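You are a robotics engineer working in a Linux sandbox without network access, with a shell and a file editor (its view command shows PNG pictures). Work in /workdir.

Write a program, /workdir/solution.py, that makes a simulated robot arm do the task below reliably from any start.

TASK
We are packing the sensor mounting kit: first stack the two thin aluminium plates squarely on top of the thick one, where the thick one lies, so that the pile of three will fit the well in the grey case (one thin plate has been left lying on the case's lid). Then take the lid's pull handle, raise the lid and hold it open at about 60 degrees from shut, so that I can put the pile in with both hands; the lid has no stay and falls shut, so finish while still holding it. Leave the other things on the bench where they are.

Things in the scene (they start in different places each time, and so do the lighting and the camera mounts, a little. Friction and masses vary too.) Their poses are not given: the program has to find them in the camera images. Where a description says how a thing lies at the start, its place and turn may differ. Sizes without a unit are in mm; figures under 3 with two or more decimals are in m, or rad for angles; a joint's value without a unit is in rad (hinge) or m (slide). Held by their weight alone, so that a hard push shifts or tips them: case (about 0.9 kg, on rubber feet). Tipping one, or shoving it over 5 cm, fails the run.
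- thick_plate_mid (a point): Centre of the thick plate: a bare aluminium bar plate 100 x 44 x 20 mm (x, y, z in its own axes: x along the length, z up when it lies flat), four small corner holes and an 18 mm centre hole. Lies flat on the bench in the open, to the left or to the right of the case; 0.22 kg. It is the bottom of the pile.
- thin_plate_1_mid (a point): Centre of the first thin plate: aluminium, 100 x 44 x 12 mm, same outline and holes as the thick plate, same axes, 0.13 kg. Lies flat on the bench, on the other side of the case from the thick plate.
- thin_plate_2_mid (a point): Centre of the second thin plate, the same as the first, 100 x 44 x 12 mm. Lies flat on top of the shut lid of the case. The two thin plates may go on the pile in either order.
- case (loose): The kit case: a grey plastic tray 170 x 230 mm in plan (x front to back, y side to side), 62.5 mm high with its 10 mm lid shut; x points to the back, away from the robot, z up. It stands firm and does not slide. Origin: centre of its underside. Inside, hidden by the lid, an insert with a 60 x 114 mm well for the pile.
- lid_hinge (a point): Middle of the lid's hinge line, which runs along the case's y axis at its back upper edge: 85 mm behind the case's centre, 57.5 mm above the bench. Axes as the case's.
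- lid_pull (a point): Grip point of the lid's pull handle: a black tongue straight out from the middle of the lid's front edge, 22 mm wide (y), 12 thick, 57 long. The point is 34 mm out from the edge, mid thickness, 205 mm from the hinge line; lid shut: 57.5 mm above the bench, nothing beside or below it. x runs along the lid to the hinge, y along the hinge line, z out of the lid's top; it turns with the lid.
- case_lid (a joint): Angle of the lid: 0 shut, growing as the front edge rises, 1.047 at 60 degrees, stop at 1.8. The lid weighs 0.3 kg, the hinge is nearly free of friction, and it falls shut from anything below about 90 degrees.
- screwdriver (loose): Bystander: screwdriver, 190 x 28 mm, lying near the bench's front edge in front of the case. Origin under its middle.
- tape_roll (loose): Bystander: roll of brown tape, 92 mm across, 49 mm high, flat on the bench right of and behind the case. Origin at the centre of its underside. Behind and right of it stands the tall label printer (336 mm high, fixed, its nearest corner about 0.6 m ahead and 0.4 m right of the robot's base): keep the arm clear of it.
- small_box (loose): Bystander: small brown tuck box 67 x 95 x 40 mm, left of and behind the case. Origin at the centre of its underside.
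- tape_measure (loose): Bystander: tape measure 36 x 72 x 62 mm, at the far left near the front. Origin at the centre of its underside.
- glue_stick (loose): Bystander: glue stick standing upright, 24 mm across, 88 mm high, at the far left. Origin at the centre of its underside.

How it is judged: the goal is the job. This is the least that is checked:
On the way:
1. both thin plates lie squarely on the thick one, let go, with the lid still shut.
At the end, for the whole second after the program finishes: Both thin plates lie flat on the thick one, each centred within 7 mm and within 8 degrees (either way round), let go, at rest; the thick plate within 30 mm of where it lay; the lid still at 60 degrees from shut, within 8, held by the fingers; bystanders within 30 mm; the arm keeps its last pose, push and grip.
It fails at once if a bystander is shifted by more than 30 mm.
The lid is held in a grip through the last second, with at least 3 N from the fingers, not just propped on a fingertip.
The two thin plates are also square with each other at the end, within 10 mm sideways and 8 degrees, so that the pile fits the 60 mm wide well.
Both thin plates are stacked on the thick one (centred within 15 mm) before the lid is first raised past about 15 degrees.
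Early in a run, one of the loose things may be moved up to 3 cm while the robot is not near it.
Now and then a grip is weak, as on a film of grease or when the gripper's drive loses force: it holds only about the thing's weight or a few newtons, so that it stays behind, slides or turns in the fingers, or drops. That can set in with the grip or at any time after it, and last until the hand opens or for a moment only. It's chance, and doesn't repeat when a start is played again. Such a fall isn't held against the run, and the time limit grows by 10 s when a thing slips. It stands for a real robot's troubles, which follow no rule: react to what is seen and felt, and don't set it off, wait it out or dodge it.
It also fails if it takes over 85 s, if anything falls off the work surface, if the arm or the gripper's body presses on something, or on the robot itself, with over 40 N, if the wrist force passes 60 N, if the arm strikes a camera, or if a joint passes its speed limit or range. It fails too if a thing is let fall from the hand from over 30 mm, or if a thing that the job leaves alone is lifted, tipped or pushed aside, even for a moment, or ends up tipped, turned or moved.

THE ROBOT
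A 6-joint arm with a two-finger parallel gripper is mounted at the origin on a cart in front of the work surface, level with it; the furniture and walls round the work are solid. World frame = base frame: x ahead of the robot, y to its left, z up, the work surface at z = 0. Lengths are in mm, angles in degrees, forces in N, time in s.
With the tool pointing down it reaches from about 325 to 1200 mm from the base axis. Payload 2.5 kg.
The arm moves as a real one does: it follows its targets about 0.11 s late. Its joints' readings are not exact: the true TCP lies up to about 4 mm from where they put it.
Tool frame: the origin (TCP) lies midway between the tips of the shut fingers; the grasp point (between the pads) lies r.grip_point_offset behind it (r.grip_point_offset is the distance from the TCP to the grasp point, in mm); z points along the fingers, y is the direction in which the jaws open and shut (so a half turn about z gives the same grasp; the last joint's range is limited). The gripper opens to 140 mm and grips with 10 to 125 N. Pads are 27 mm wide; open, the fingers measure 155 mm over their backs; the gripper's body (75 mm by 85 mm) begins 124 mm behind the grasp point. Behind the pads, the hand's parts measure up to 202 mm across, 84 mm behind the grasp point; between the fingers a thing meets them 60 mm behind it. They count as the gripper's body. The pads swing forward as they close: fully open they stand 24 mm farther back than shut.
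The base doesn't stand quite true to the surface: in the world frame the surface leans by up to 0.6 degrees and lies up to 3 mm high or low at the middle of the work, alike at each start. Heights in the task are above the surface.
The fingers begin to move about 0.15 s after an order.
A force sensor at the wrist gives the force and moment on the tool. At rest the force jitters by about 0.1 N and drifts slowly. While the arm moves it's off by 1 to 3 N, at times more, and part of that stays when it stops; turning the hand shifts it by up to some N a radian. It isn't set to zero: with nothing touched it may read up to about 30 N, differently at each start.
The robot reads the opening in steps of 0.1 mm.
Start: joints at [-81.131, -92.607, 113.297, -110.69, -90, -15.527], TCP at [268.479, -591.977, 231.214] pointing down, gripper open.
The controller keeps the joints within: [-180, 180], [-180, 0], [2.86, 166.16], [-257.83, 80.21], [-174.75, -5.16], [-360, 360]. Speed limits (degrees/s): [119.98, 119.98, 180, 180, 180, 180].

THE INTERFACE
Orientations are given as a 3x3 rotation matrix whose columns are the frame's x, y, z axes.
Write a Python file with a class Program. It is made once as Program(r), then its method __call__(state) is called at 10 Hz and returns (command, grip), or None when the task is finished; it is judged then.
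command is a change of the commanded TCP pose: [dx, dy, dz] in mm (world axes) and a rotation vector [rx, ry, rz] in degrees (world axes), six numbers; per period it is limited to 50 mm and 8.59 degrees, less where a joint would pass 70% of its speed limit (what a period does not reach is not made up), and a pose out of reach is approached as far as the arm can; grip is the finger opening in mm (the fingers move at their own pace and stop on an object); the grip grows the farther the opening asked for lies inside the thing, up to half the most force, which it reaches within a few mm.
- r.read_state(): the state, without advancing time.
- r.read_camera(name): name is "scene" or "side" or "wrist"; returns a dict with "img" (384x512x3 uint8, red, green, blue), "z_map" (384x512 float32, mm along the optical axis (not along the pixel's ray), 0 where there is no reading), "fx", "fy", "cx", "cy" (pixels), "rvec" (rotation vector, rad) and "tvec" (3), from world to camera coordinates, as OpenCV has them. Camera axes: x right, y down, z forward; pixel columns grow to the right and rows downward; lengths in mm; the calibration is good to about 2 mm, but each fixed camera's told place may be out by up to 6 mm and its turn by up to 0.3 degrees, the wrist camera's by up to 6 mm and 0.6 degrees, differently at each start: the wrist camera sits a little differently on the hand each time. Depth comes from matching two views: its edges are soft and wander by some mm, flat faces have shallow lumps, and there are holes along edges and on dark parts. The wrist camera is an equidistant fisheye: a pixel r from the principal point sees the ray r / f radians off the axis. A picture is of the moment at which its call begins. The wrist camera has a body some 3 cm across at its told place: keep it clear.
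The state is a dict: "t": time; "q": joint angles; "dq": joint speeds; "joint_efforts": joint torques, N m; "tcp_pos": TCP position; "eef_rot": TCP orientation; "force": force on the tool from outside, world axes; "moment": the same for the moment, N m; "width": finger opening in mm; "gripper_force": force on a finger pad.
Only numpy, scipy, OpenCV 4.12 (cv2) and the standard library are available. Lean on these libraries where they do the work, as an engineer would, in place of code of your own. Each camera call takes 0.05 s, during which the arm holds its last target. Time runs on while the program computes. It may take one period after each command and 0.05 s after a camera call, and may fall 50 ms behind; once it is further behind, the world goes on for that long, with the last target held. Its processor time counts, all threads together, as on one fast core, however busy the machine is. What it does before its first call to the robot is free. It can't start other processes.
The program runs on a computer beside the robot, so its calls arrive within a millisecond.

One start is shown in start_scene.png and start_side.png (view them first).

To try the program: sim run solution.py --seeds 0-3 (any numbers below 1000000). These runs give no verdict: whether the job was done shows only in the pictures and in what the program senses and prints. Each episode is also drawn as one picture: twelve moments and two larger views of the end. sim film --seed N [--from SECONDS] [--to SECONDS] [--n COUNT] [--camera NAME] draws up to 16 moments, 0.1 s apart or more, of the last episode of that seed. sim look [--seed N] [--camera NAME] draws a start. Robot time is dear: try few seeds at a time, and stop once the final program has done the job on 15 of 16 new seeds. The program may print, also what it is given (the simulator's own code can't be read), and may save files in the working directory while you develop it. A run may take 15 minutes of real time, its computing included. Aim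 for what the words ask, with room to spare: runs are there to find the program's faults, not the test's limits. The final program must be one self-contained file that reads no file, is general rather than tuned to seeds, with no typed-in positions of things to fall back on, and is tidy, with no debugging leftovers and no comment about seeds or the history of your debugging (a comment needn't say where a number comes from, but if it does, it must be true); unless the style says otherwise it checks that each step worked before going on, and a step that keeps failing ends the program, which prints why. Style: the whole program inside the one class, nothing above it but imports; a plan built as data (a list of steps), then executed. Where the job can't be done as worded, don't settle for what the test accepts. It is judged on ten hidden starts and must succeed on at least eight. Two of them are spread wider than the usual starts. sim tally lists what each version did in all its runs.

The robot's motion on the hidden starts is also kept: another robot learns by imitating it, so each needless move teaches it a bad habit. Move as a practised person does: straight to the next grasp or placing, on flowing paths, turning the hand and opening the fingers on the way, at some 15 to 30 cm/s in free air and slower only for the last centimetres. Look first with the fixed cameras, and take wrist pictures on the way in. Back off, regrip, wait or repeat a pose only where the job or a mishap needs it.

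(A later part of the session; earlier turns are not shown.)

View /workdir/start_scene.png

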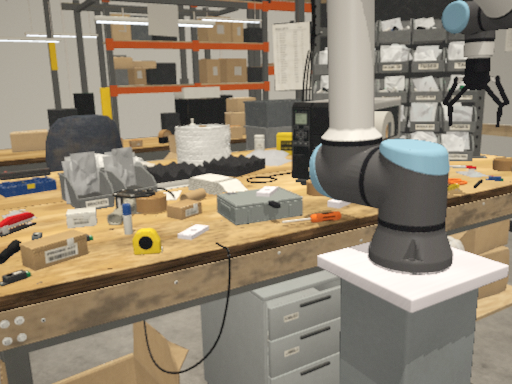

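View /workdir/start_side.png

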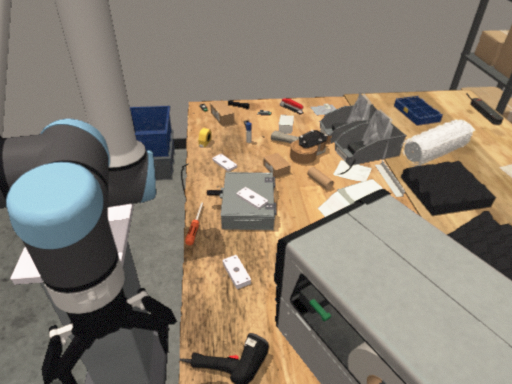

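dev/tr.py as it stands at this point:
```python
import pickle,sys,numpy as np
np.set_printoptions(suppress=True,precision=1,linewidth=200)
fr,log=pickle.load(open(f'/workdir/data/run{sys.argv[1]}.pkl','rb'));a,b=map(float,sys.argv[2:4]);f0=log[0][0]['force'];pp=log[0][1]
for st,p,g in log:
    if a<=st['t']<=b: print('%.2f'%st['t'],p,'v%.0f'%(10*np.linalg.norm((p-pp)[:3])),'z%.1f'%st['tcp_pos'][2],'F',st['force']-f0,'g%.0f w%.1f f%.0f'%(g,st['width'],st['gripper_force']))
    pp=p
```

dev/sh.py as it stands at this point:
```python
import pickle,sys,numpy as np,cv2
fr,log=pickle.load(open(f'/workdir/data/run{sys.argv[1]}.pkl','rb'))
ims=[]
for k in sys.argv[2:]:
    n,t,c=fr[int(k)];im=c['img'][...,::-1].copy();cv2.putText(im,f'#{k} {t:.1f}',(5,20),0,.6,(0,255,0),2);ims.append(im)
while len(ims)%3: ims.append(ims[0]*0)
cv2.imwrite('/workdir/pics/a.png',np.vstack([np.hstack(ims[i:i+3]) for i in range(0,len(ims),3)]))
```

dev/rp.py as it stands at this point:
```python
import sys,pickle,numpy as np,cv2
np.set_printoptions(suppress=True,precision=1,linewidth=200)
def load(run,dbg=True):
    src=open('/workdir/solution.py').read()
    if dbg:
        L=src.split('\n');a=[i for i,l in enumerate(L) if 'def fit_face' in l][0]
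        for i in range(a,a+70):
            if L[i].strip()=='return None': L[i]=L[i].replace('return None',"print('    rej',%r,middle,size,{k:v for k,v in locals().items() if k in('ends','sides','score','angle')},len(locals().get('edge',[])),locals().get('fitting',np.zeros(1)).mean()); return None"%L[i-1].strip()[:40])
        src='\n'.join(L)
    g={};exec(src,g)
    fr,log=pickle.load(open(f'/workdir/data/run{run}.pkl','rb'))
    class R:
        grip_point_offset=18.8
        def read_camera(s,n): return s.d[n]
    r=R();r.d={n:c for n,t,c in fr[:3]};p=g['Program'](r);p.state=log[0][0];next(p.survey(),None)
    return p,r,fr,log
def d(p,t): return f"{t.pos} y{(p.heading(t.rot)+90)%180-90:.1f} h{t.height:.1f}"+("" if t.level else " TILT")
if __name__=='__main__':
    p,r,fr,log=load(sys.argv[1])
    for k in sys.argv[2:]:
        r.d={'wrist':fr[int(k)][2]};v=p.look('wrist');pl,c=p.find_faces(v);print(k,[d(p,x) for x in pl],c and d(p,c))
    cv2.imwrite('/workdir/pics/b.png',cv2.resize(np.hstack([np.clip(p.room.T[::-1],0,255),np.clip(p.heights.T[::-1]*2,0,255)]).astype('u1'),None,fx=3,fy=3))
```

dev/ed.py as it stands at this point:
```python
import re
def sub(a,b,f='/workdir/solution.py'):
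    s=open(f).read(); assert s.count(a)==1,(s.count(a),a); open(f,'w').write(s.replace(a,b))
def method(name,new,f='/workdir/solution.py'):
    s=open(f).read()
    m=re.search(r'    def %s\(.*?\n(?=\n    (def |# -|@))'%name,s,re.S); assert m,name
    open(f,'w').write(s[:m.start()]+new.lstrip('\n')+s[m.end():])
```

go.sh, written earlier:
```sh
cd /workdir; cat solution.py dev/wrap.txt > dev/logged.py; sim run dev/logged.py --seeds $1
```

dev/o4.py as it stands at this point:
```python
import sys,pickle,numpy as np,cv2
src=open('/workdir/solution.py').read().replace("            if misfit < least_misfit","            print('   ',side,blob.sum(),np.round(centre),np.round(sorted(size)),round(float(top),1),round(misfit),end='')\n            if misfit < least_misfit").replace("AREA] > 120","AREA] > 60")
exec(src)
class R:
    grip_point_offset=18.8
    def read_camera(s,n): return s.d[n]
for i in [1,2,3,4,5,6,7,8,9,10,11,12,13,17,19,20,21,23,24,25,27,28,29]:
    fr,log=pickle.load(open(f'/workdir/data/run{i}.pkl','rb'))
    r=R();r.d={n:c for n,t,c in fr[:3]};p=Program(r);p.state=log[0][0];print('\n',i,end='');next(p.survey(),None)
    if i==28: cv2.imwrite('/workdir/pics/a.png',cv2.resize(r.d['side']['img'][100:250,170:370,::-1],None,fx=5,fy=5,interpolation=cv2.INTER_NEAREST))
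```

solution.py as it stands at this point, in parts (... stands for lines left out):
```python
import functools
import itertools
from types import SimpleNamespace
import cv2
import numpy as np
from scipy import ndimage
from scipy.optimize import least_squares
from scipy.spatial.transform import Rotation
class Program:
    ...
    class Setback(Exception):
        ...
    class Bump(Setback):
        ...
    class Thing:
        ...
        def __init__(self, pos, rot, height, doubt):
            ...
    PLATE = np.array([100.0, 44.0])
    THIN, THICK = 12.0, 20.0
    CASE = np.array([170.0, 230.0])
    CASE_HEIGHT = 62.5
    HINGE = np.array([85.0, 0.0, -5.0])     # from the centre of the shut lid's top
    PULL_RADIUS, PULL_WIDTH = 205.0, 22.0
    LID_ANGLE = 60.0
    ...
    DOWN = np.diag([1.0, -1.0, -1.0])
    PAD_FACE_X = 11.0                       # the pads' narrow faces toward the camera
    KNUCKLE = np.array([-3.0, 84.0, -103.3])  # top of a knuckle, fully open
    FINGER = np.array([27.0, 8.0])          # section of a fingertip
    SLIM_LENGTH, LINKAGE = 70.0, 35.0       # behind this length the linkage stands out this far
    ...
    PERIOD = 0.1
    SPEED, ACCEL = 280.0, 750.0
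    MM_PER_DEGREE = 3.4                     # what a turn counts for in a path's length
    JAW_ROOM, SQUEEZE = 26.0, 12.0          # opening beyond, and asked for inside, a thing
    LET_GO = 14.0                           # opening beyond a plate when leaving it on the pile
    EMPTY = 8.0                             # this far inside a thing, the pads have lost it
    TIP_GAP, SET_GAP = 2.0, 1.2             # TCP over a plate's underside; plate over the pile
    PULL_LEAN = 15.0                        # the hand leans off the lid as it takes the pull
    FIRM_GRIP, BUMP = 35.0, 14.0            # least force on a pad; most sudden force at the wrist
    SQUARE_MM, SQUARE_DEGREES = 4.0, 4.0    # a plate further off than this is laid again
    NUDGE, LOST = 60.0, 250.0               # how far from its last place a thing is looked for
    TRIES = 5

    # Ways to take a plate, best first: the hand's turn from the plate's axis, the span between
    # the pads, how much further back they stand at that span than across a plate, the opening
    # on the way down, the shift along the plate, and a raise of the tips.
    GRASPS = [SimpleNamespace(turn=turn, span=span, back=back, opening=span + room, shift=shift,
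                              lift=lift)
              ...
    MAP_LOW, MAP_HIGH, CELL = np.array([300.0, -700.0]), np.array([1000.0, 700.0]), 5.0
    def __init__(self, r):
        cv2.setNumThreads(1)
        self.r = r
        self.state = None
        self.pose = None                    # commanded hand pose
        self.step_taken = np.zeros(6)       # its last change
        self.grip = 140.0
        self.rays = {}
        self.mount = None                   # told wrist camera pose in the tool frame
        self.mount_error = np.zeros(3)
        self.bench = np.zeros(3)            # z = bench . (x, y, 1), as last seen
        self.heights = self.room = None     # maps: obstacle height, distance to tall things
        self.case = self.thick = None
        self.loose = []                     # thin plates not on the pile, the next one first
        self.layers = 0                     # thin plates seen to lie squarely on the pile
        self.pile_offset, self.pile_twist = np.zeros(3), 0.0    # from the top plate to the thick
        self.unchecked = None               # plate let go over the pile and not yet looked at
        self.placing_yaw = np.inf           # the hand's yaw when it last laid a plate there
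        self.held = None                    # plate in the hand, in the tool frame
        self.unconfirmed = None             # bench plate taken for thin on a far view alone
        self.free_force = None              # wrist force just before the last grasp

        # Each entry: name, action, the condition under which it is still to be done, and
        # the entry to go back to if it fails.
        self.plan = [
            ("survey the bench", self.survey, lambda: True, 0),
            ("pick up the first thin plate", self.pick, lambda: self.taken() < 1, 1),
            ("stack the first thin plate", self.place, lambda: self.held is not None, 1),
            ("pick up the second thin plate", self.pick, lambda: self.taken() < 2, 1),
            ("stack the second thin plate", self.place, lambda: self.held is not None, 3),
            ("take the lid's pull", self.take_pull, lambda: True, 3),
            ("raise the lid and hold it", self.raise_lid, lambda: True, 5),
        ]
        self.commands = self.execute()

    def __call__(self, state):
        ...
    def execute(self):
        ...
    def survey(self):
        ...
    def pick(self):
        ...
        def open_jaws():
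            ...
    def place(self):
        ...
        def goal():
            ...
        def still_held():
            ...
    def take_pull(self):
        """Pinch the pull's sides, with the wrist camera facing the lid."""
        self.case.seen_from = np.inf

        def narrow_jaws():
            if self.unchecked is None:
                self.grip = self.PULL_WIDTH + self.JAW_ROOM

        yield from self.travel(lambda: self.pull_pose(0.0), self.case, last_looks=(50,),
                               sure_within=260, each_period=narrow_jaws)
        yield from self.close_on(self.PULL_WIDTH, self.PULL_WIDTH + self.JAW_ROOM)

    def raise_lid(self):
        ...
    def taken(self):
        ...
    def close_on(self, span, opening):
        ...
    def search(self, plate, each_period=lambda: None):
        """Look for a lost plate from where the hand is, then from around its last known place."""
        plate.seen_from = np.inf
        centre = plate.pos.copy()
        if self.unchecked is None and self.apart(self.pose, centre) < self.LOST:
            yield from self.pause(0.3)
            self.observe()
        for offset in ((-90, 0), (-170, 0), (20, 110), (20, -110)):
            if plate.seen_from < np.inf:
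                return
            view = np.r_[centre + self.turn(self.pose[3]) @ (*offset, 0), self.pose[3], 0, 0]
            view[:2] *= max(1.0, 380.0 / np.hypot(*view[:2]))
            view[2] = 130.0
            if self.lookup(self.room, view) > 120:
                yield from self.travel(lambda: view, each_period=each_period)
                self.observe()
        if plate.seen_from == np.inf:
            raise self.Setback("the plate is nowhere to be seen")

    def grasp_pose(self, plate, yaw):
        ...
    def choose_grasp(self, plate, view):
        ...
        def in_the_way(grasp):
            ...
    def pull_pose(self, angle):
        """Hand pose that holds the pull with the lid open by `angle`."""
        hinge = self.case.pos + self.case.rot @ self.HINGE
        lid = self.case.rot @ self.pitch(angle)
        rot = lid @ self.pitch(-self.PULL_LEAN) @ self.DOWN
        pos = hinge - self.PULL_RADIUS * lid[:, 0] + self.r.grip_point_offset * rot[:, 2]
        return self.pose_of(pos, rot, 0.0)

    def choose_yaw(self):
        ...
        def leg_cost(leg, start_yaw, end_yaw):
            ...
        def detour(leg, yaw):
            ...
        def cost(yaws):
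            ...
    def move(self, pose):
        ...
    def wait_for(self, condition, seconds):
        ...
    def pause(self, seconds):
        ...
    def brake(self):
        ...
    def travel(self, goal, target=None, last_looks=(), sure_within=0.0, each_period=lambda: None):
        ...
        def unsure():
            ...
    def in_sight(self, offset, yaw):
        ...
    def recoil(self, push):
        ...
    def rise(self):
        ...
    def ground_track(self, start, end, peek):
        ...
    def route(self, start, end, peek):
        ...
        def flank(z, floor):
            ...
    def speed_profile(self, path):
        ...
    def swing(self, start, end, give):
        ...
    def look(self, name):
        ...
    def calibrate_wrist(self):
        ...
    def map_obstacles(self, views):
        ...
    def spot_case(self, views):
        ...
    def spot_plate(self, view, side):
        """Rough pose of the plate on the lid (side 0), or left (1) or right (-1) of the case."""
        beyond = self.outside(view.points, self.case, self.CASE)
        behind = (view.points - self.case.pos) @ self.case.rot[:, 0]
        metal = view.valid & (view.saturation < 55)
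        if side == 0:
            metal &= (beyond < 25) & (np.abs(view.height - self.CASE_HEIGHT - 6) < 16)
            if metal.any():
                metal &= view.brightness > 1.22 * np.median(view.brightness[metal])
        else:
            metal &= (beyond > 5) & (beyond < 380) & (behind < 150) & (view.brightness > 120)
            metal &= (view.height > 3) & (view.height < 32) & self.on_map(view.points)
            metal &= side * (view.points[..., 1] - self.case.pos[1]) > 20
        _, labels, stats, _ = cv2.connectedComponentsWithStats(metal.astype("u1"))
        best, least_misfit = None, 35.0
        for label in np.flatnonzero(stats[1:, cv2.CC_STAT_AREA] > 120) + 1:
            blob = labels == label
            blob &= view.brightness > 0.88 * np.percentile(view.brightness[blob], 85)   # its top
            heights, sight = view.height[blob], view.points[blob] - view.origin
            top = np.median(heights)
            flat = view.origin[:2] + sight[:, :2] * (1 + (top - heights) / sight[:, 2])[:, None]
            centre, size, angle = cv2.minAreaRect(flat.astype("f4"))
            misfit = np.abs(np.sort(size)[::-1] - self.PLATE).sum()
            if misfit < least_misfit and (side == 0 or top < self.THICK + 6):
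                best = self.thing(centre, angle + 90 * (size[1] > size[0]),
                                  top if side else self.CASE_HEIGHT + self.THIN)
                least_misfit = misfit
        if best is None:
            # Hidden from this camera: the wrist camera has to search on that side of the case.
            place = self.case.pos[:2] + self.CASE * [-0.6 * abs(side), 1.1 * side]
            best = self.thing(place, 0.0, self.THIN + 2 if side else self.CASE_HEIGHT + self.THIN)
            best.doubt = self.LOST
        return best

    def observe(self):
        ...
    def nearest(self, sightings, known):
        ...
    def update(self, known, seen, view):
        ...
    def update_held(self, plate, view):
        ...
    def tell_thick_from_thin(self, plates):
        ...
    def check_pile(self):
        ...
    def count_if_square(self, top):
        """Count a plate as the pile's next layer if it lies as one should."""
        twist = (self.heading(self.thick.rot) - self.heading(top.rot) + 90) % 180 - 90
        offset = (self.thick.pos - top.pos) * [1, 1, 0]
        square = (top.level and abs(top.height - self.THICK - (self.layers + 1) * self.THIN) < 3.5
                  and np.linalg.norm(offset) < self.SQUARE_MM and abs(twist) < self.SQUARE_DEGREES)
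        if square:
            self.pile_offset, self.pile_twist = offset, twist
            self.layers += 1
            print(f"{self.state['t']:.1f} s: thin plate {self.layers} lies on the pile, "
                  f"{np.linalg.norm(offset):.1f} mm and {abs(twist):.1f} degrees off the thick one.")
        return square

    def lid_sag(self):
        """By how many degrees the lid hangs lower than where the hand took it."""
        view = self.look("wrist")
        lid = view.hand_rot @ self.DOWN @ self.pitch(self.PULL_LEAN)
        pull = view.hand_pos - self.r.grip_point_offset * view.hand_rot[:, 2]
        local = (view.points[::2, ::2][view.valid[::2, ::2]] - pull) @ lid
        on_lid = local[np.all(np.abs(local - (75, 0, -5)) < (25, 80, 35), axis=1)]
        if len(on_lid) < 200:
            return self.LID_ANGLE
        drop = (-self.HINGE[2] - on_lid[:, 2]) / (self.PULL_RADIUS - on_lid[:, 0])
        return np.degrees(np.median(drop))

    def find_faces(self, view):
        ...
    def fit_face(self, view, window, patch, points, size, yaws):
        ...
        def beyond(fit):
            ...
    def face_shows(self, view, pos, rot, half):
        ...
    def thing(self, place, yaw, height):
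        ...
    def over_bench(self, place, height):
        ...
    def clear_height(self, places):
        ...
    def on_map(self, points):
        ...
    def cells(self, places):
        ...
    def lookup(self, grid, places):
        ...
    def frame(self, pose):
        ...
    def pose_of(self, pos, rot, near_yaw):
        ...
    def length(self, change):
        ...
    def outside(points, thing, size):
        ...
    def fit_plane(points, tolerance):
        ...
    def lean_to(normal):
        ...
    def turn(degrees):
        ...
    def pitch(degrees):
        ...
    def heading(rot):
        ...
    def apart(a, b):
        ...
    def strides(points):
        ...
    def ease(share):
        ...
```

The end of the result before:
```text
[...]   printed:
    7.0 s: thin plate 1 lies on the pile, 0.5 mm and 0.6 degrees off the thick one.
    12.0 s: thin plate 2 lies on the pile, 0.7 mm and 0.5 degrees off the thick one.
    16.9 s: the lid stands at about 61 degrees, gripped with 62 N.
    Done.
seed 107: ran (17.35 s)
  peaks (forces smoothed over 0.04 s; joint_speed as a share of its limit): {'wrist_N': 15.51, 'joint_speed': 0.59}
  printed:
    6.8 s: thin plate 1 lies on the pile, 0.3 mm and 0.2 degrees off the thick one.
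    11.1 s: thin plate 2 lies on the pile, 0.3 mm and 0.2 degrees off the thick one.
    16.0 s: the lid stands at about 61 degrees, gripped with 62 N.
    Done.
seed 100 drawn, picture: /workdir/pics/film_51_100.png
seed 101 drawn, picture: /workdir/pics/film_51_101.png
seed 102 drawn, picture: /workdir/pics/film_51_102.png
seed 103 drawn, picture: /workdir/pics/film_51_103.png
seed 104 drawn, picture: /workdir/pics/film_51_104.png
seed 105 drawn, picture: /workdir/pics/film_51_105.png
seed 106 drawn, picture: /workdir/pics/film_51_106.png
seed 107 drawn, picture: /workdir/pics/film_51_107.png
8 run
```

```bash
cd /workdir; sh dev/go.sh 103 >/dev/null; head -32 data/run34.txt | cut -c1-220; python3 dev/tr.py 34 4 6.2 | cut -c1-70; python3 dev/sh.py 34 2 5 6 7 8 9; python3 dev/rp.py 34 5 6 7 8 | grep -v "len(edge)"
```

View /workdir/pics/a.png

```text
0.00 == survey the bench
0.25 err [-0.6  3.  -0.4] case [ 582.5 -132.5   70.2] y4.0 h62.5 thick [ 470.8 -308.8   25.6] y7.4 h20.0 loose ['[ 572.3 -119.    82.4] y72.1 h74.5', '[478.  328.2  21.6] y-8.3 h12.0']
0.25    done pose [ 268.5 -592.   231.2  -65.6   -0.     0. ] w 140.0 f 0
0.25 == pick up the first thin plate
2.35   #3 @[ 503. -228.  117.]: ['[ 580.1 -130.    77.4] y71.9 h74.8', '[ 478.6 -318.6   22.4] y8.1 h19.9'] case [ 594.  -134.5   65.4] y8.9 h62.9
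2.70   #4 @[ 554. -167.  109.]: ['[ 579.9 -130.6   77.5] y71.2 h74.9'] case [ 595.  -134.7   65.5] y8.9 h62.9
3.75    done pose [ 579.9 -130.6   67.5   71.2    0.     0. ] w 40.5 f 61
3.75 == stack the first thin plate
5.75   #5 @[ 483. -311.   81.]: ['[ 481.7 -310.6   90.2] y7.3 h88.1'] case [ 595.7 -134.4   66.6] y8.7 h62.8
5.75    held [ 0.9  0.6 -9.7] n [0. 0.]
5.90   #6 @[ 480. -316.   68.]: ['[ 478.5 -315.4   77.2] y8.3 h75.0'] case [ 595.2 -134.5   66.6] y8.8 h62.8
5.90    held [ 1.4  0.6 -9.7] n [0. 0.]
6.05   #7 @[ 480. -317.   61.]: ['[ 478.6 -317.    70.4] y8.1 h68.2'] case [ 595.  -134.7   66.6] y8.8 h62.7
6.05    held [ 1.4  0.2 -9.7] n [0. 0.]
6.05 == stack the first thin plate
6.40   #8 @[ 480. -318.   57.]: ['[ 478.8 -317.5   66.7] y8.3 h64.5'] case [ 595.3 -135.7   66.6] y8.8 h62.7
6.40    held [ 1.4  0.3 -9.7] n [0. 0.]
7.65   #9 @[ 444. -214.  128.]: ['[ 442.7 -214.2  137.6] y8.5 h134.8', '[ 481.  -315.1   21.8] y7.4 h19.9'] case None
7.65    held [ 1.3  0.5 -9.7] n [0. 0.]
8.00   #10 @[ 450. -230.  116.]: ['[ 448.8 -229.9  125.4] y7.7 h122.8', '[ 481.2 -315.3   21.8] y7.9 h20.0'] case None
8.00    held [ 1.3  0.2 -9.7] n [0. 0.]
8.55   #11 @[ 482. -314.   79.]: ['[ 481.  -313.8   88.6] y8.2 h86.5'] case [ 595.4 -134.4   66.6] y8.9 h62.8
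8.55    held [ 1.1  0.4 -9.7] n [0. 0.]
8.80   #12 @[ 482. -315.   50.]: ['[ 481.  -315.1   59.5] y7.9 h57.4'] case [ 595.1 -134.9   66.5] y8.7 h62.7
8.80    held [ 1.3  0.2 -9.7] n [0. 0.]
9.45    done pose [ 482.5 -315.1   25.7  187.9    0.     0. ] w 51.9 f 0
9.45 == pick up the second thin plate
9.75   #13 @[ 482. -314.   49.]: ['[ 481.5 -315.    34.2] y7.2 h32.0'] case [ 594.9 -134.6   66.6] y8.6 h62.7
9.75 square True off [0.3 0.3] tw 0.7 h 32.0
11.90   #14 @[479. 219. 111.]: ['[477.6 307.8  18.3] y-8.7 h12.0'] case None
12.35   #15 @[478. 298.  69.]: ['[477.3 307.6  18.2] y-8.8 h12.0'] case None
13.30    done pose [477.3 307.6   8.2 171.2   0.    0. ] w 40.3 f 63
4.05 [ 571.2 -146.6  109.4   74.5    0.     0. ] v163 z89.2 F [-0.6  0
4.15 [ 562.3 -163.1  112.2   81.5    0.     0. ] v189 z101.2 F [0.5 0.
4.25 [ 554.9 -176.9  113.4   89.7    0.     0. ] v157 z108.5 F [ 0.6  
4.35 [ 548.7 -188.5  114.1   98.     0.     0. ] v132 z111.8 F [-0.5 -
4.45 [ 543.1 -198.9  114.4  106.2    0.     0. ] v119 z113.2 F [ 0.2 -
4.55 [ 537.8 -208.8  114.6  114.5    0.     0. ] v112 z113.9 F [-0.9  
4.65 [ 532.6 -218.2  114.7  122.7    0.     0. ] v108 z114.3 F [-1.   
4.75 [ 527.6 -227.6  114.8  130.9    0.     0. ] v106 z114.5 F [-0.  -
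4.85 [ 522.6 -237.   114.8  139.2    0.     0. ] v106 z114.6 F [-0.   
4.95 [ 517.4 -246.5  114.7  147.4    0.     0. ] v109 z114.7 F [-2.2 -
5.05 [ 512.  -256.5  114.4  155.6    0.     0. ] v113 z114.7 F [-0.7 -
5.15 [ 506.3 -267.2  113.1  163.9    0.     0. ] v122 z114.6 F [-1.1 -
5.25 [ 499.9 -279.   110.2  172.1    0.     0. ] v137 z114.1 F [ 0.5  
5.35 [ 493.  -291.8  104.2  179.8    0.     0. ] v158 z112.8 F [-1.1  
5.45 [ 487.3 -302.4   95.5  185.     0.     0. ] v148 z109.7 F [ 0.6  
5.55 [ 481.9 -312.5   79.5  187.9    0.     0. ] v197 z103.8 F [ 1.  -
5.65 [ 480.  -316.    68.3  188.1    0.     0. ] v119 z94.4 F [-1.2 -0
5.75 [ 480.2 -317.2   61.2  188.1    0.     0. ] v72 z80.5 F [-1.2  0.
5.90 [ 480.3 -317.6   57.1  188.1    0.     0. ] v41 z67.6 F [-1.1 -0.
6.05 [ 480.3 -317.6   57.1  188.1    0.     0. ] v0 z60.7 F [-0.5 -0.5
6.20 [ 480.3 -317.6   57.1  188.1    0.     0. ] v0 z57.2 F [-0.6 -0.2
5 ['[ 481.7 -310.6   90.2] y7.3 h88.1'] [ 595.7 -134.4   66.6] y8.7 h62.8
    rej if any(abs(vote[1] - angle) == 90 and vo [ 611.7 -232.8   66.2] [98.4 42.4] {'angle': 98, 'score': np.float64(63.00000000000001)} 57 0.0
6 ['[ 478.5 -315.4   77.2] y8.3 h75.0'] [ 595.2 -134.5   66.6] y8.8 h62.8
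    rej if any(abs(vote[1] - angle) == 90 and vo [ 607.3 -234.9   66.2] [98.4 42.4] {'angle': 100, 'score': np.float64(56.00000000000001)} 56 0.0
7 ['[ 478.6 -317.    70.4] y8.1 h68.2'] [ 595.  -134.7   66.6] y8.8 h62.7
    rej if any(abs(vote[1] - angle) == 90 and vo [ 606.1 -235.5   66.1] [98.4 42.4] {'angle': 100, 'score': np.float64(58.2)} 51 0.0
8 ['[ 478.8 -317.5   66.7] y8.3 h64.5'] [ 595.3 -135.7   66.6] y8.8 h62.7
```

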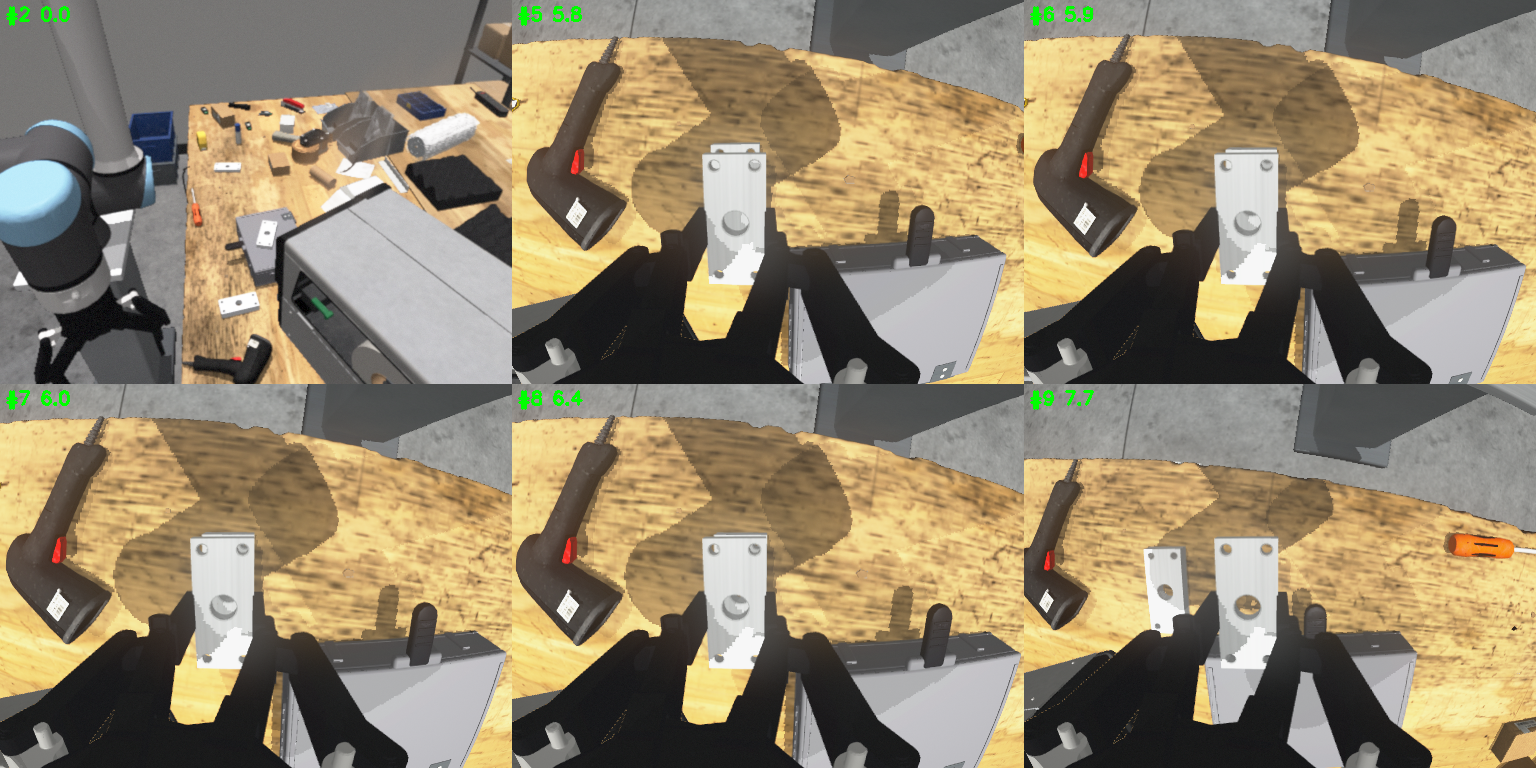

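```bash
cd /workdir; cat > dev/e11.py <<'E'
from ed import *
sub('''        turned = self.ease((even - first) / max(0.87 * (last - first), 1e-3)) \\
            if last - first > 20 else self.ease(even / arc[-1])
''','''        if last - first < 20:
            first, last = 0.0, arc[-1]
        turning = 0.87 * (last - first)
        if peek:                            # be done with the turn while the end still shows
            in_view = even[np.argmax(self.apart(xy, end) < 115)]
            turning = np.clip(in_view - first, 0.4 * turning, turning)
        turned = self.ease((even - first) / max(turning, 1e-6))
''')
sub("    PULL_LEAN = 15.0                        # the hand leans off the lid as it takes the pull\n","    PULL_LEANS = 15.0, 28.0                 # hand's lean off the lid: usual, and near tall things\n")
s=open('/workdir/solution.py').read().replace("self.PULL_LEAN)","self.pull_lean)");open('/workdir/solution.py','w').write(s)
sub("        self.free_force = None ","        self.pull_lean = self.PULL_LEANS[0]\n        self.free_force = None ")
sub('''        self.case.seen_from = np.inf

''','''        self.case.seen_from = np.inf
        pos, rot = self.frame(self.pull_pose(self.LID_ANGLE))
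        if self.lookup(self.room, pos + rot @ self.mount[0]) < 55:
            self.pull_lean = self.PULL_LEANS[1]     # with the lid open, the camera rides higher

''')
sub('''lies on the pile, "
                  f"{np.linalg.norm(offset):.1f} mm and {abs(twist):.1f} degrees off the thick one.")''','''lies on the pile, "
                  f"{np.linalg.norm(offset):.1f} mm and {abs(twist):.1f} degrees off square.")''')
E
cd dev; python3 e11.py; cd ..; awk 'length>100' solution.py; (cat solution.py dev/wrap.txt; cat <<'E'

_L=Program
class Program(_L):
    PULL_LEANS=28.,28.
E
) > dev/faulty.py; sim run dev/faulty.py --seeds 103; sim run dev/faulty.py --seeds 9; python3 - <<'E'
import pickle,numpy as np
for i in(35,36):
    fr,log=pickle.load(open(f'/workdir/data/run{i}.pkl','rb'));q=np.array([s['q'] for s,_,_ in log]);print(q.min(0).round(),q.max(0).round())
E
```

```text
seed 103: ran (22.76 s, 0.06 s of it while the program computed)
  peaks (forces smoothed over 0.04 s; joint_speed as a share of its limit): {'wrist_N': 14.48, 'joint_speed': 0.49}
  printed:
    7.5 s: thin plate 1 lies on the pile, 0.4 mm and 1.6 degrees off square.
    square True off [0.2 0.4] tw -1.6 h 32.0
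    15.1 s: thin plate 2 lies on the pile, 0.5 mm and 0.0 degrees off square.
    square True off [0.  0.5] tw 0.0 h 44.0
    21.3 s: the lid stands at about 61 degrees, gripped with 62 N.
    Done.
    log 35 sag -0.89 grip 62 lag 0.8
seed 103 drawn, picture: /workdir/pics/film_53_103.png
1 run
seed 9: ran (20.22 s, 0.07 s of it while the program computed)
  peaks (forces smoothed over 0.04 s; joint_speed as a share of its limit): {'wrist_N': 14.73, 'joint_speed': 0.58}
  printed:
    7.6 s: thin plate 1 lies on the pile, 0.7 mm and 0.3 degrees off square.
    square True off [ 0.1 -0.7] tw 0.3 h 32.0
    13.2 s: thin plate 2 lies on the pile, 0.4 mm and 0.7 degrees off square.
    square True off [ 0.2 -0.3] tw 0.7 h 44.0
    18.7 s: the lid stands at about 61 degrees, gripped with 62 N.
    Done.
    log 36 sag -0.59 grip 62 lag 0.5
seed 9 drawn, picture: /workdir/pics/film_54_9.png
1 run
[ -81. -114.  101. -151. -106. -239.] [ 15. -81. 156. -82. -64. -15.]
[ -81. -130.  106. -146. -102. -112.] [ 26. -84. 162. -81. -66.  11.]
```

```bash
cd /workdir; sim run solution.py --seeds 200-207; sim run solution.py --seeds 208-215
```

```text
seed 200: ran (19.6 s)
  peaks (forces smoothed over 0.04 s; joint_speed as a share of its limit): {'wrist_N': 14.78, 'joint_speed': 0.42}
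  printed:
    7.2 s: thin plate 1 lies on the pile, 0.4 mm and 0.6 degrees off square.
    13.0 s: thin plate 2 lies on the pile, 0.4 mm and 0.7 degrees off square.
    18.2 s: the lid stands at about 61 degrees, gripped with 61 N.
    Done.
seed 201: ran (22.08 s, 0.08 s of it while the program computed)
  peaks (forces smoothed over 0.04 s; joint_speed as a share of its limit): {'wrist_N': 13.88, 'joint_speed': 0.56}
  printed:
    7.3 s: thin plate 1 lies on the pile, 0.8 mm and 0.9 degrees off square.
    14.3 s: thin plate 2 lies on the pile, 1.0 mm and 0.3 degrees off square.
    20.7 s: the lid stands at about 61 degrees, gripped with 62 N.
    Done.
seed 202: ran (18.66 s, 0.06 s of it while the program computed)
  peaks (forces smoothed over 0.04 s; joint_speed as a share of its limit): {'wrist_N': 14.12, 'joint_speed': 0.4}
  printed:
    7.0 s: thin plate 1 lies on the pile, 0.2 mm and 0.8 degrees off square.
    12.4 s: thin plate 2 lies on the pile, 0.1 mm and 0.7 degrees off square.
    17.3 s: the lid stands at about 61 degrees, gripped with 62 N.
    Done.
seed 203: ran (21.35 s, 0.05 s of it while the program computed)
  peaks (forces smoothed over 0.04 s; joint_speed as a share of its limit): {'wrist_N': 13.96, 'joint_speed': 0.48}
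  printed:
    7.6 s: thin plate 1 lies on the pile, 0.3 mm and 0.1 degrees off square.
    14.9 s: thin plate 2 lies on the pile, 0.5 mm and 0.2 degrees off square.
    20.0 s: the lid stands at about 61 degrees, gripped with 61 N.
    Done.
seed 204: ran (20.65 s)
  peaks (forces smoothed over 0.04 s; joint_speed as a share of its limit): {'wrist_N': 14.87, 'joint_speed': 0.58}
  printed:
    7.8 s: thin plate 1 lies on the pile, 0.8 mm and 0.4 degrees off square.
    14.1 s: thin plate 2 lies on the pile, 0.8 mm and 0.0 degrees off square.
    19.3 s: the lid stands at about 61 degrees, gripped with 62 N.
    Done.
seed 205: ran (22.52 s, 0.07 s of it while the program computed)
  peaks (forces smoothed over 0.04 s; joint_speed as a share of its limit): {'wrist_N': 16.96, 'joint_speed': 0.51}
  printed:
    9.0 s: thin plate 1 lies on the pile, 0.3 mm and 0.0 degrees off square.
    16.1 s: thin plate 2 lies on the pile, 0.2 mm and 0.0 degrees off square.
    21.2 s: the lid stands at about 61 degrees, gripped with 61 N.
    Done.
seed 206: ran (20.1 s, 0.1 s of it while the program computed)
  peaks (forces smoothed over 0.04 s; joint_speed as a share of its limit): {'wrist_N': 14.26, 'joint_speed': 0.58}
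  printed:
    7.2 s: thin plate 1 lies on the pile, 0.1 mm and 0.2 degrees off square.
    13.8 s: thin plate 2 lies on the pile, 0.2 mm and 0.2 degrees off square.
    18.8 s: the lid stands at about 61 degrees, gripped with 62 N.
    Done.
seed 207: ran (21.27 s, 0.07 s of it while the program computed)
  peaks (forces smoothed over 0.04 s; joint_speed as a share of its limit): {'wrist_N': 14.01, 'joint_speed': 0.4}
  printed:
    7.5 s: thin plate 1 lies on the pile, 0.8 mm and 0.5 degrees off square.
    14.4 s: thin plate 2 lies on the pile, 0.4 mm and 0.1 degrees off square.
    19.9 s: the lid stands at about 61 degrees, gripped with 62 N.
    Done.
seed 200 drawn, picture: /workdir/pics/film_62_200.png
seed 201 drawn, picture: /workdir/pics/film_62_201.png
seed 202 drawn, picture: /workdir/pics/film_62_202.png
seed 203 drawn, picture: /workdir/pics/film_62_203.png
seed 204 drawn, picture: /workdir/pics/film_62_204.png
seed 205 drawn, picture: /workdir/pics/film_62_205.png
seed 206 drawn, picture: /workdir/pics/film_62_206.png
seed 207 drawn, picture: /workdir/pics/film_62_207.png
8 run
seed 208: ran (18.87 s, 0.07 s of it while the program computed)
  peaks (forces smoothed over 0.04 s; joint_speed as a share of its limit): {'wrist_N': 14.71, 'joint_speed': 0.45}
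  printed:
    7.4 s: thin plate 1 lies on the pile, 0.6 mm and 0.2 degrees off square.
    12.6 s: thin plate 2 lies on the pile, 0.7 mm and 0.1 degrees off square.
    17.5 s: the lid stands at about 61 degrees, gripped with 61 N.
    Done.
seed 209: ran (20.76 s, 0.06 s of it while the program computed)
  peaks (forces smoothed over 0.04 s; joint_speed as a share of its limit): {'wrist_N': 14.89, 'joint_speed': 0.38}
  printed:
    9.8 s: thin plate 1 lies on the pile, 0.3 mm and 0.3 degrees off square.
    14.4 s: thin plate 2 lies on the pile, 0.2 mm and 0.7 degrees off square.
    19.4 s: the lid stands at about 61 degrees, gripped with 62 N.
    Done.
seed 210: ran (18.67 s, 0.07 s of it while the program computed)
  peaks (forces smoothed over 0.04 s; joint_speed as a share of its limit): {'wrist_N': 14.68, 'joint_speed': 0.57}
  printed:
    7.6 s: thin plate 1 lies on the pile, 0.1 mm and 0.3 degrees off square.
    12.4 s: thin plate 2 lies on the pile, 0.0 mm and 0.3 degrees off square.
    17.3 s: the lid stands at about 61 degrees, gripped with 62 N.
    Done.
seed 211: ran (20.77 s, 0.07 s of it while the program computed)
  peaks (forces smoothed over 0.04 s; joint_speed as a share of its limit): {'wrist_N': 16.27, 'joint_speed': 0.49}
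  printed:
    6.8 s: thin plate 1 lies on the pile, 0.5 mm and 1.4 degrees off square.
    14.8 s: thin plate 2 lies on the pile, 0.3 mm and 0.6 degrees off square.
    19.4 s: the lid stands at about 61 degrees, gripped with 62 N.
    Done.
seed 212: ran (38.47 s, 0.07 s of it while the program computed)
  peaks (forces smoothed over 0.04 s; joint_speed as a share of its limit): {'wrist_N': 13.43, 'joint_speed': 0.56}
  printed:
    10.5 s: could not stack the first thin plate: the plate is nowhere to be seen
    17.2 s: could not stack the first thin plate: the plate is nowhere to be seen
    23.8 s: could not stack the first thin plate: the plate is nowhere to be seen
    30.5 s: could not stack the first thin plate: the plate is nowhere to be seen
    37.1 s: could not stack the first thin plate: the plate is nowhere to be seen
    Giving up: 5 tries to stack the first thin plate failed.
seed 213: ran (21.27 s, 0.07 s of it while the program computed)
  peaks (forces smoothed over 0.04 s; joint_speed as a share of its limit): {'wrist_N': 13.54, 'joint_speed': 0.4}
  printed:
    7.3 s: thin plate 1 lies on the pile, 0.6 mm and 0.3 degrees off square.
    14.9 s: thin plate 2 lies on the pile, 0.1 mm and 0.3 degrees off square.
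    19.9 s: the lid stands at about 61 degrees, gripped with 62 N.
    Done.
seed 214: ran (22.42 s, 0.07 s of it while the program computed)
  peaks (forces smoothed over 0.04 s; joint_speed as a share of its limit): {'wrist_N': 13.95, 'joint_speed': 0.39}
  printed:
    7.4 s: thin plate 1 lies on the pile, 0.9 mm and 0.5 degrees off square.
    15.4 s: thin plate 2 lies on the pile, 0.5 mm and 0.0 degrees off square.
    21.1 s: the lid stands at about 61 degrees, gripped with 62 N.
    Done.
seed 215: ran (20.77 s, 0.07 s of it while the program computed)
  peaks (forces smoothed over 0.04 s; joint_speed as a share of its limit): {'wrist_N': 14.96, 'joint_speed': 0.57}
  printed:
    8.0 s: thin plate 1 lies on the pile, 0.5 mm and 0.3 degrees off square.
    14.1 s: thin plate 2 lies on the pile, 0.6 mm and 0.7 degrees off square.
    19.4 s: the lid stands at about 61 degrees, gripped with 62 N.
    Done.
seed 208 drawn, picture: /workdir/pics/film_70_208.png
seed 209 drawn, picture: /workdir/pics/film_70_209.png
seed 210 drawn, picture: /workdir/pics/film_70_210.png
seed 211 drawn, picture: /workdir/pics/film_70_211.png
seed 212 drawn, picture: /workdir/pics/film_70_212.png
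seed 213 drawn, picture: /workdir/pics/film_70_213.png
seed 214 drawn, picture: /workdir/pics/film_70_214.png
seed 215 drawn, picture: /workdir/pics/film_70_215.png
8 run
```

```bash
cd /workdir; sh dev/go.sh 212 >/dev/null; head -24 data/run37.txt | cut -c1-240; python3 dev/sh.py 37 2 3 4 5 6 7 8 9 0; python3 dev/rp.py 37 5 6 7 8 9| grep -v "len(edge)"; sed -i 's/for i in \[1,2.*/for i in [37]:/' dev/o4.py; python3 dev/o4.py >/tmp/o; cat /tmp/o
```

View /workdir/pics/a.png

```text
0.00 == survey the bench
0.33 err [-4.2 -2.7 -2.5] case [ 567.5 -127.5   59.4] y-24.0 h62.5 thick [465.5 125.5  13. ] y0.0 h20.0 loose ['[ 507.9 -325.2    7.4] y34.4 h12.0', '[565.2 -93.5  71.6] y-5.4 h74.5']
0.33    done pose [ 268.5 -592.   231.2  -65.6   -0.     0. ] w 140.0 f 0
0.33 == pick up the first thin plate
2.03   #3 @[ 496. -339.   68.]: ['[ 509.9 -322.4   14.9] y34.2 h11.9'] case None
3.08    done pose [ 509.9 -322.4    4.9 -145.8    0.     0. ] w 40.3 f 63
3.08 == stack the first thin plate
5.78   #4 @[540. 173. 130.]: ['[538.4 172.7 138.7] y34.0 h132.8'] case [ 570.8 -120.5   64.3] y-23.3 h62.7
5.78    held [ 1.4  0.3 -9. ] n [0. 0.]
7.03   #5 @[606. 221. 132.]: ['[604.8 220.7 141.4] y34.4 h135.3', '[547.8 440.6  29.1] y-39.3 h19.7'] case None
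7.03    held [ 1.1  0.4 -9. ] n [0. 0.]
8.78   #6 @[511.  23. 131.]: ['[509.3  23.  140.3] y34.5 h135.4'] case [ 570.6 -121.5   65.8] y-23.5 h62.7
8.78    held [ 1.2  0.5 -9. ] n [0. 0.]
10.53   #7 @[387. 205. 131.]: ['[385.9 205.1 140.4] y34.3 h133.8'] case None
10.53    held [ 1.   0.5 -9.1] n [0. 0.]
10.53 == stack the first thin plate
10.88   #8 @[387. 205. 130.]: ['[385.9 205.1 138.9] y34.8 h132.4'] case None
10.88    held [ 1.1  0.5 -9. ] n [0. 0.]
12.43   #9 @[540. 176. 131.]: ['[538.6 175.8 139.9] y34.5 h134.0'] case [ 570.7 -120.5   64.3] y-23.6 h62.7
12.43    held [ 1.1  0.5 -9. ] n [0. 0.]
13.68   #10 @[606. 221. 132.]: ['[604.7 220.7 141.4] y34.5 h135.3', '[547.6 440.9  29.1] y-39.3 h19.8'] case None
13.68    held [ 1.2  0.5 -9. ] n [0. 0.]
15.43   #11 @[511.  23. 131.]: ['[509.4  23.  140.4] y34.4 h135.5'] case [ 570.6 -121.    65.8] y-23.4 h62.7
15.43    held [ 1.1  0.4 -9.1] n [0. 0.]
    rej if fitting.mean() < 0.5 or ends < 0.3 *  [585.3 -36.4  65.1] [166.4 226.4] {'ends': np.int64(35), 'sides': np.int64(102), 'angle': -24, 'score': np.float64(115.8)} 137 1.0
5 ['[604.8 220.7 141.4] y34.4 h135.3', '[547.8 440.6  29.1] y-39.3 h19.7'] None
6 ['[509.3  23.  140.3] y34.5 h135.4'] [ 570.6 -121.5   65.8] y-23.5 h62.7
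    rej if any(abs(vote[1] - angle) == 90 and vo [548.7  -9.   66.6] [98.4 42.4] {'angle': 156, 'score': np.float64(59.0)} 60 0.0
7 ['[385.9 205.1 140.4] y34.3 h133.8'] None
    rej if any(abs(vote[1] - angle) == 90 and vo [547.9  -8.3  66.6] [98.4 42.4] {'angle': 158, 'score': np.float64(57.8)} 60 0.0
8 ['[385.9 205.1 138.9] y34.8 h132.4'] None
    rej if fitting.mean() < 0.5 or ends < 0.3 *  [829.6   8.2  20. ] [98.4 42.4] {'ends': np.int64(25), 'sides': np.int64(5), 'angle': 116, 'score': np.float64(45.0)} 56 0.5357142857142857
    rej if fitting.mean() < 0.5 or ends < 0.3 *  [875.8   6.3  50.2] [98.4 42.4] {'ends': np.int64(18), 'sides': np.int64(25), 'angle': 110, 'score': np.float64(41.2)} 53 0.8113207547169812
9 ['[538.6 175.8 139.9] y34.5 h134.0'] [ 570.7 -120.5   64.3] y-23.6 h62.7

 37    0 277 [565. -93.] [39. 95.] 73.6 10    1 25 [555. 417.] [19. 53.] 19.9 71    -1 446 [ 508. -325.] [44. 98.] 11.3 2
```

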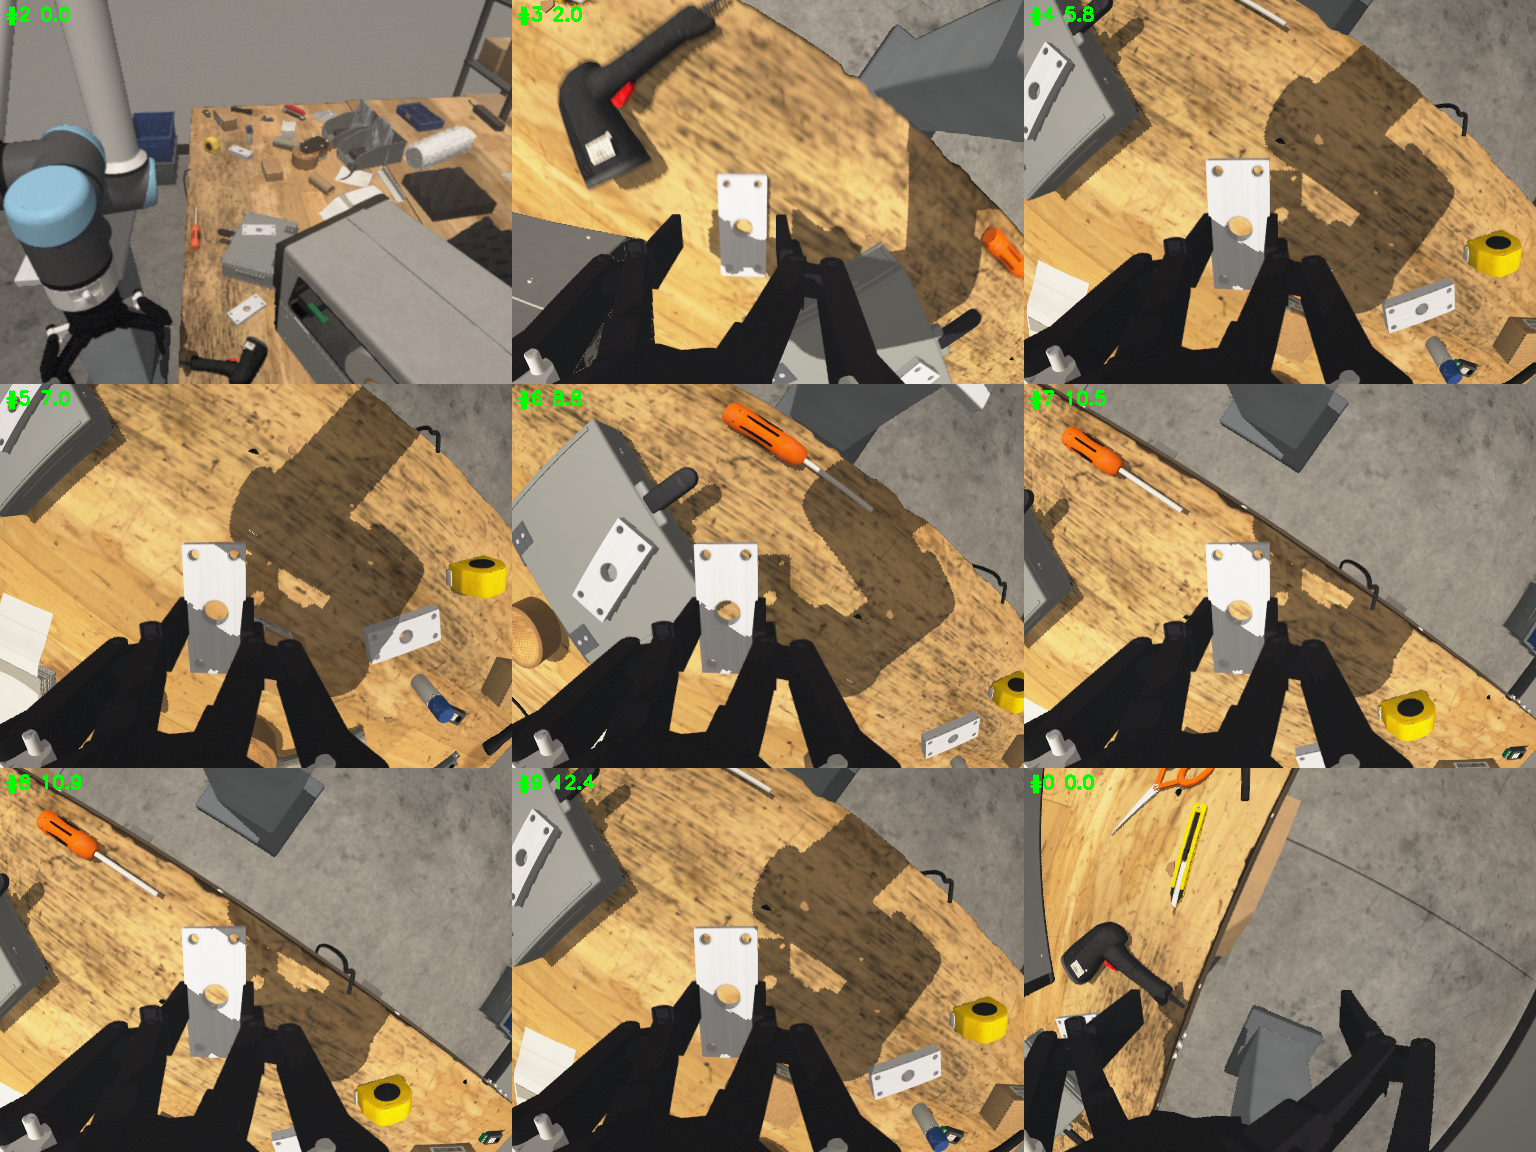

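```bash
cd /workdir; cat > dev/e12.py <<'E'
from ed import *
sub("        behind = (view.points - self.case.pos) @ self.case.rot[:, 0]\n","")
sub("(beyond > 5) & (beyond < 380) & (behind < 150) & (view.brightness > 120)","(beyond > 5) & (view.points[..., 0] < self.case.pos[0] + 170)\n            metal &= view.brightness > 120")
sub("AREA] > 120","AREA] > 90")
sub("NUDGE, LOST = 60.0, 250.0 ","NUDGE, LOST = 60.0, 450.0 ")
sub("self.apart(self.pose, centre) < self.LOST:","self.apart(self.pose, centre) < 250:")
sub('''        for offset in ((-90, 0), (-170, 0), (20, 110), (20, -110)):
''','''        close_by = [self.turn(self.pose[3]) @ (x, y, 0)
                    for x, y in ((-90, 0), (-170, 0), (20, 110), (20, -110))]
        for offset in close_by + [(0, 260, 0), (0, -260, 0)]:
''')
sub("centre + self.turn(self.pose[3]) @ (*offset, 0)","centre + offset")
E
cd dev; python3 e12.py; cd ..; sed -i 's/for i in \[37\]/for i in [1,2,3,4,5,6,7,8,9,10,11,12,13,17,19,20,21,23,24,25,27,28,29,34,37]/; s/AREA\] > 120/AREA] > 999/' dev/o4.py; python3 dev/o4.py; echo; awk 'length>100' solution.py; sim run solution.py --seeds 212
```

```text

 1    0 226 [601.  75.] [43. 99.] 72.1 2    1 178 [396. 263.] [ 46. 102.] 18.2 4    -1 344 [ 435. -169.] [ 45. 100.] 10.2 1
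 2    0 221 [565.  40.] [43. 98.] 73.2 2    1 138 [538. 346.] [44. 97.] 9.7 3    -1 411 [ 501. -267.] [ 44. 100.] 19.1 1
 3    0 217 [613.  19.] [45. 98.] 75.1 3    1 134 [413. 347.] [41. 97.] 19.6 6    -1 440 [ 457. -315.] [ 43. 100.] 11.3 1
 4    0 277 [615. -69.] [ 43. 100.] 73.8 1    1 164 [426. 265.] [ 44. 100.] 10.2 0    -1 461 [ 471. -292.] [ 45. 100.] 19.5 1
 5    0 206 [594.  82.] [43. 99.] 74.4 2    1 173 [398. 242.] [ 42. 100.] 17.2 2    -1 524 [ 493. -318.] [ 47. 102.] 11.4 4
 6    0 249 [568.  54.] [ 46. 101.] 74.0 3    1 193 [397. 241.] [ 46. 102.] 21.1 4    -1 442 [ 493. -263.] [ 45. 101.] 11.2 2
 7    0 232 [612.  18.] [44. 98.] 71.9 2    1 159 [541. 279.] [ 45. 100.] 16.6 1    -1 357 [ 557. -217.] [44. 99.] 11.2 1
 8    0 225 [578. 116.] [ 46. 102.] 70.4 4    1 44 [737. 546.] [ 55. 134.] 28.3 45    1 148 [475. 376.] [ 48. 101.] 9.3 5    -1 493 [ 491. -291.] [ 46. 102.] 19.5 4
 9    0 250 [548.  40.] [ 43. 101.] 74.1 2    1 189 [395. 280.] [ 46. 101.] 16.4 3    -1 508 [ 399. -297.] [ 46. 102.] 11.1 3
 10    0 253 [590.  45.] [44. 99.] 72.6 1    1 161 [465. 331.] [45. 99.] 10.1 1    -1 434 [ 422. -228.] [44. 99.] 19.0 1
 11    0 204 [537.  80.] [43. 96.] 73.0 6    1 141 [584. 350.] [44. 95.] 10.6 5    -1 514 [ 453. -328.] [ 44. 100.] 19.0 0
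 12    0 218 [559. 157.] [ 46. 102.] 75.4 4    1 161 [525. 365.] [ 49. 101.] 9.1 5    -1 524 [ 472. -317.] [ 46. 103.] 19.0 5
 13    0 216 [589.  63.] [45. 99.] 72.6 2    1 144 [455. 424.] [ 45. 102.] 19.0 3    -1 428 [ 521. -228.] [ 46. 102.] 11.9 3
 17    0 224 [584.  14.] [41. 99.] 72.2 4    1 154 [520. 285.] [43. 97.] 11.8 4    -1 384 [ 501. -243.] [44. 98.] 17.9 3
 19    0 258 [562.  41.] [ 45. 101.] 71.0 2    1 155 [485. 325.] [46. 95.] 9.2 7    -1 165 [ 571. -181.] [46. 46.] 19.3 56
 20    0 191 [604. 110.] [43. 98.] 74.1 2    1 148 [438. 248.] [44. 98.] 11.6 2    -1 333 [ 537. -245.] [44. 86.] 19.4 14
 21    0 202 [596.  70.] [43. 98.] 72.6 3    1 140 [478. 297.] [ 42. 100.] 12.0 2    -1 391 [ 390. -240.] [ 44. 100.] 19.1 0
 23    0 231 [574.   8.] [43. 98.] 71.5 2    1 125 [387. 383.] [43. 97.] 11.0 4    -1 447 [ 439. -312.] [44. 98.] 19.4 2
 24    0 227 [573.  52.] [ 44. 100.] 74.3 0    1 130 [557. 406.] [ 43. 100.] 10.3 1    -1 510 [ 420. -345.] [44. 99.] 18.9 1
 25    0 248 [627. -31.] [42. 97.] 74.2 6    1 134 [515. 315.] [42. 96.] 10.0 6    -1 546 [ 481. -363.] [ 44. 100.] 18.5 0
 27    0 311 [599. -30.] [ 45. 108.] 73.0 9    1 289 [440. 228.] [70. 98.] 16.3 27    -1 135 [ 460. -268.] [ 44. 104.] 10.2 4    -1 95 [ 615. -476.] [  5. 152.] 22.7 91
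 28    0 243 [515.  61.] [44. 99.] 73.7 1    1 125 [550. 409.] [ 43. 101.] 18.0 2    -1 490 [ 511. -305.] [ 44. 101.] 10.3 1
 29    0 213 [618.  21.] [43. 97.] 73.4 4    1 142 [581. 330.] [42. 99.] 10.1 2    -1 526 [ 414. -357.] [ 44. 100.] 18.4 0
 34    0 360 [ 572. -119.] [ 46. 102.] 73.9 4    1 36 [719. 508.] [31. 61.] 28.1 52    1 161 [478. 329.] [ 40. 101.] 8.7 5    -1 523 [ 471. -309.] [ 46. 103.] 18.8 6
 37    0 277 [565. -93.] [39. 95.] 73.6 10    1 109 [547. 441.] [40. 95.] 19.9 8    -1 446 [ 508. -325.] [44. 98.] 11.3 2
seed 212: ran (22.17 s, 0.07 s of it while the program computed)
  peaks (forces smoothed over 0.04 s; joint_speed as a share of its limit): {'wrist_N': 15.55, 'joint_speed': 0.56}
  printed:
    7.8 s: thin plate 1 lies on the pile, 0.6 mm and 0.4 degrees off square.
    14.8 s: thin plate 2 lies on the pile, 0.6 mm and 1.0 degrees off square.
    20.8 s: the lid stands at about 61 degrees, gripped with 62 N.
    Done.
seed 212 drawn, picture: /workdir/pics/film_72_212.png
1 run
```

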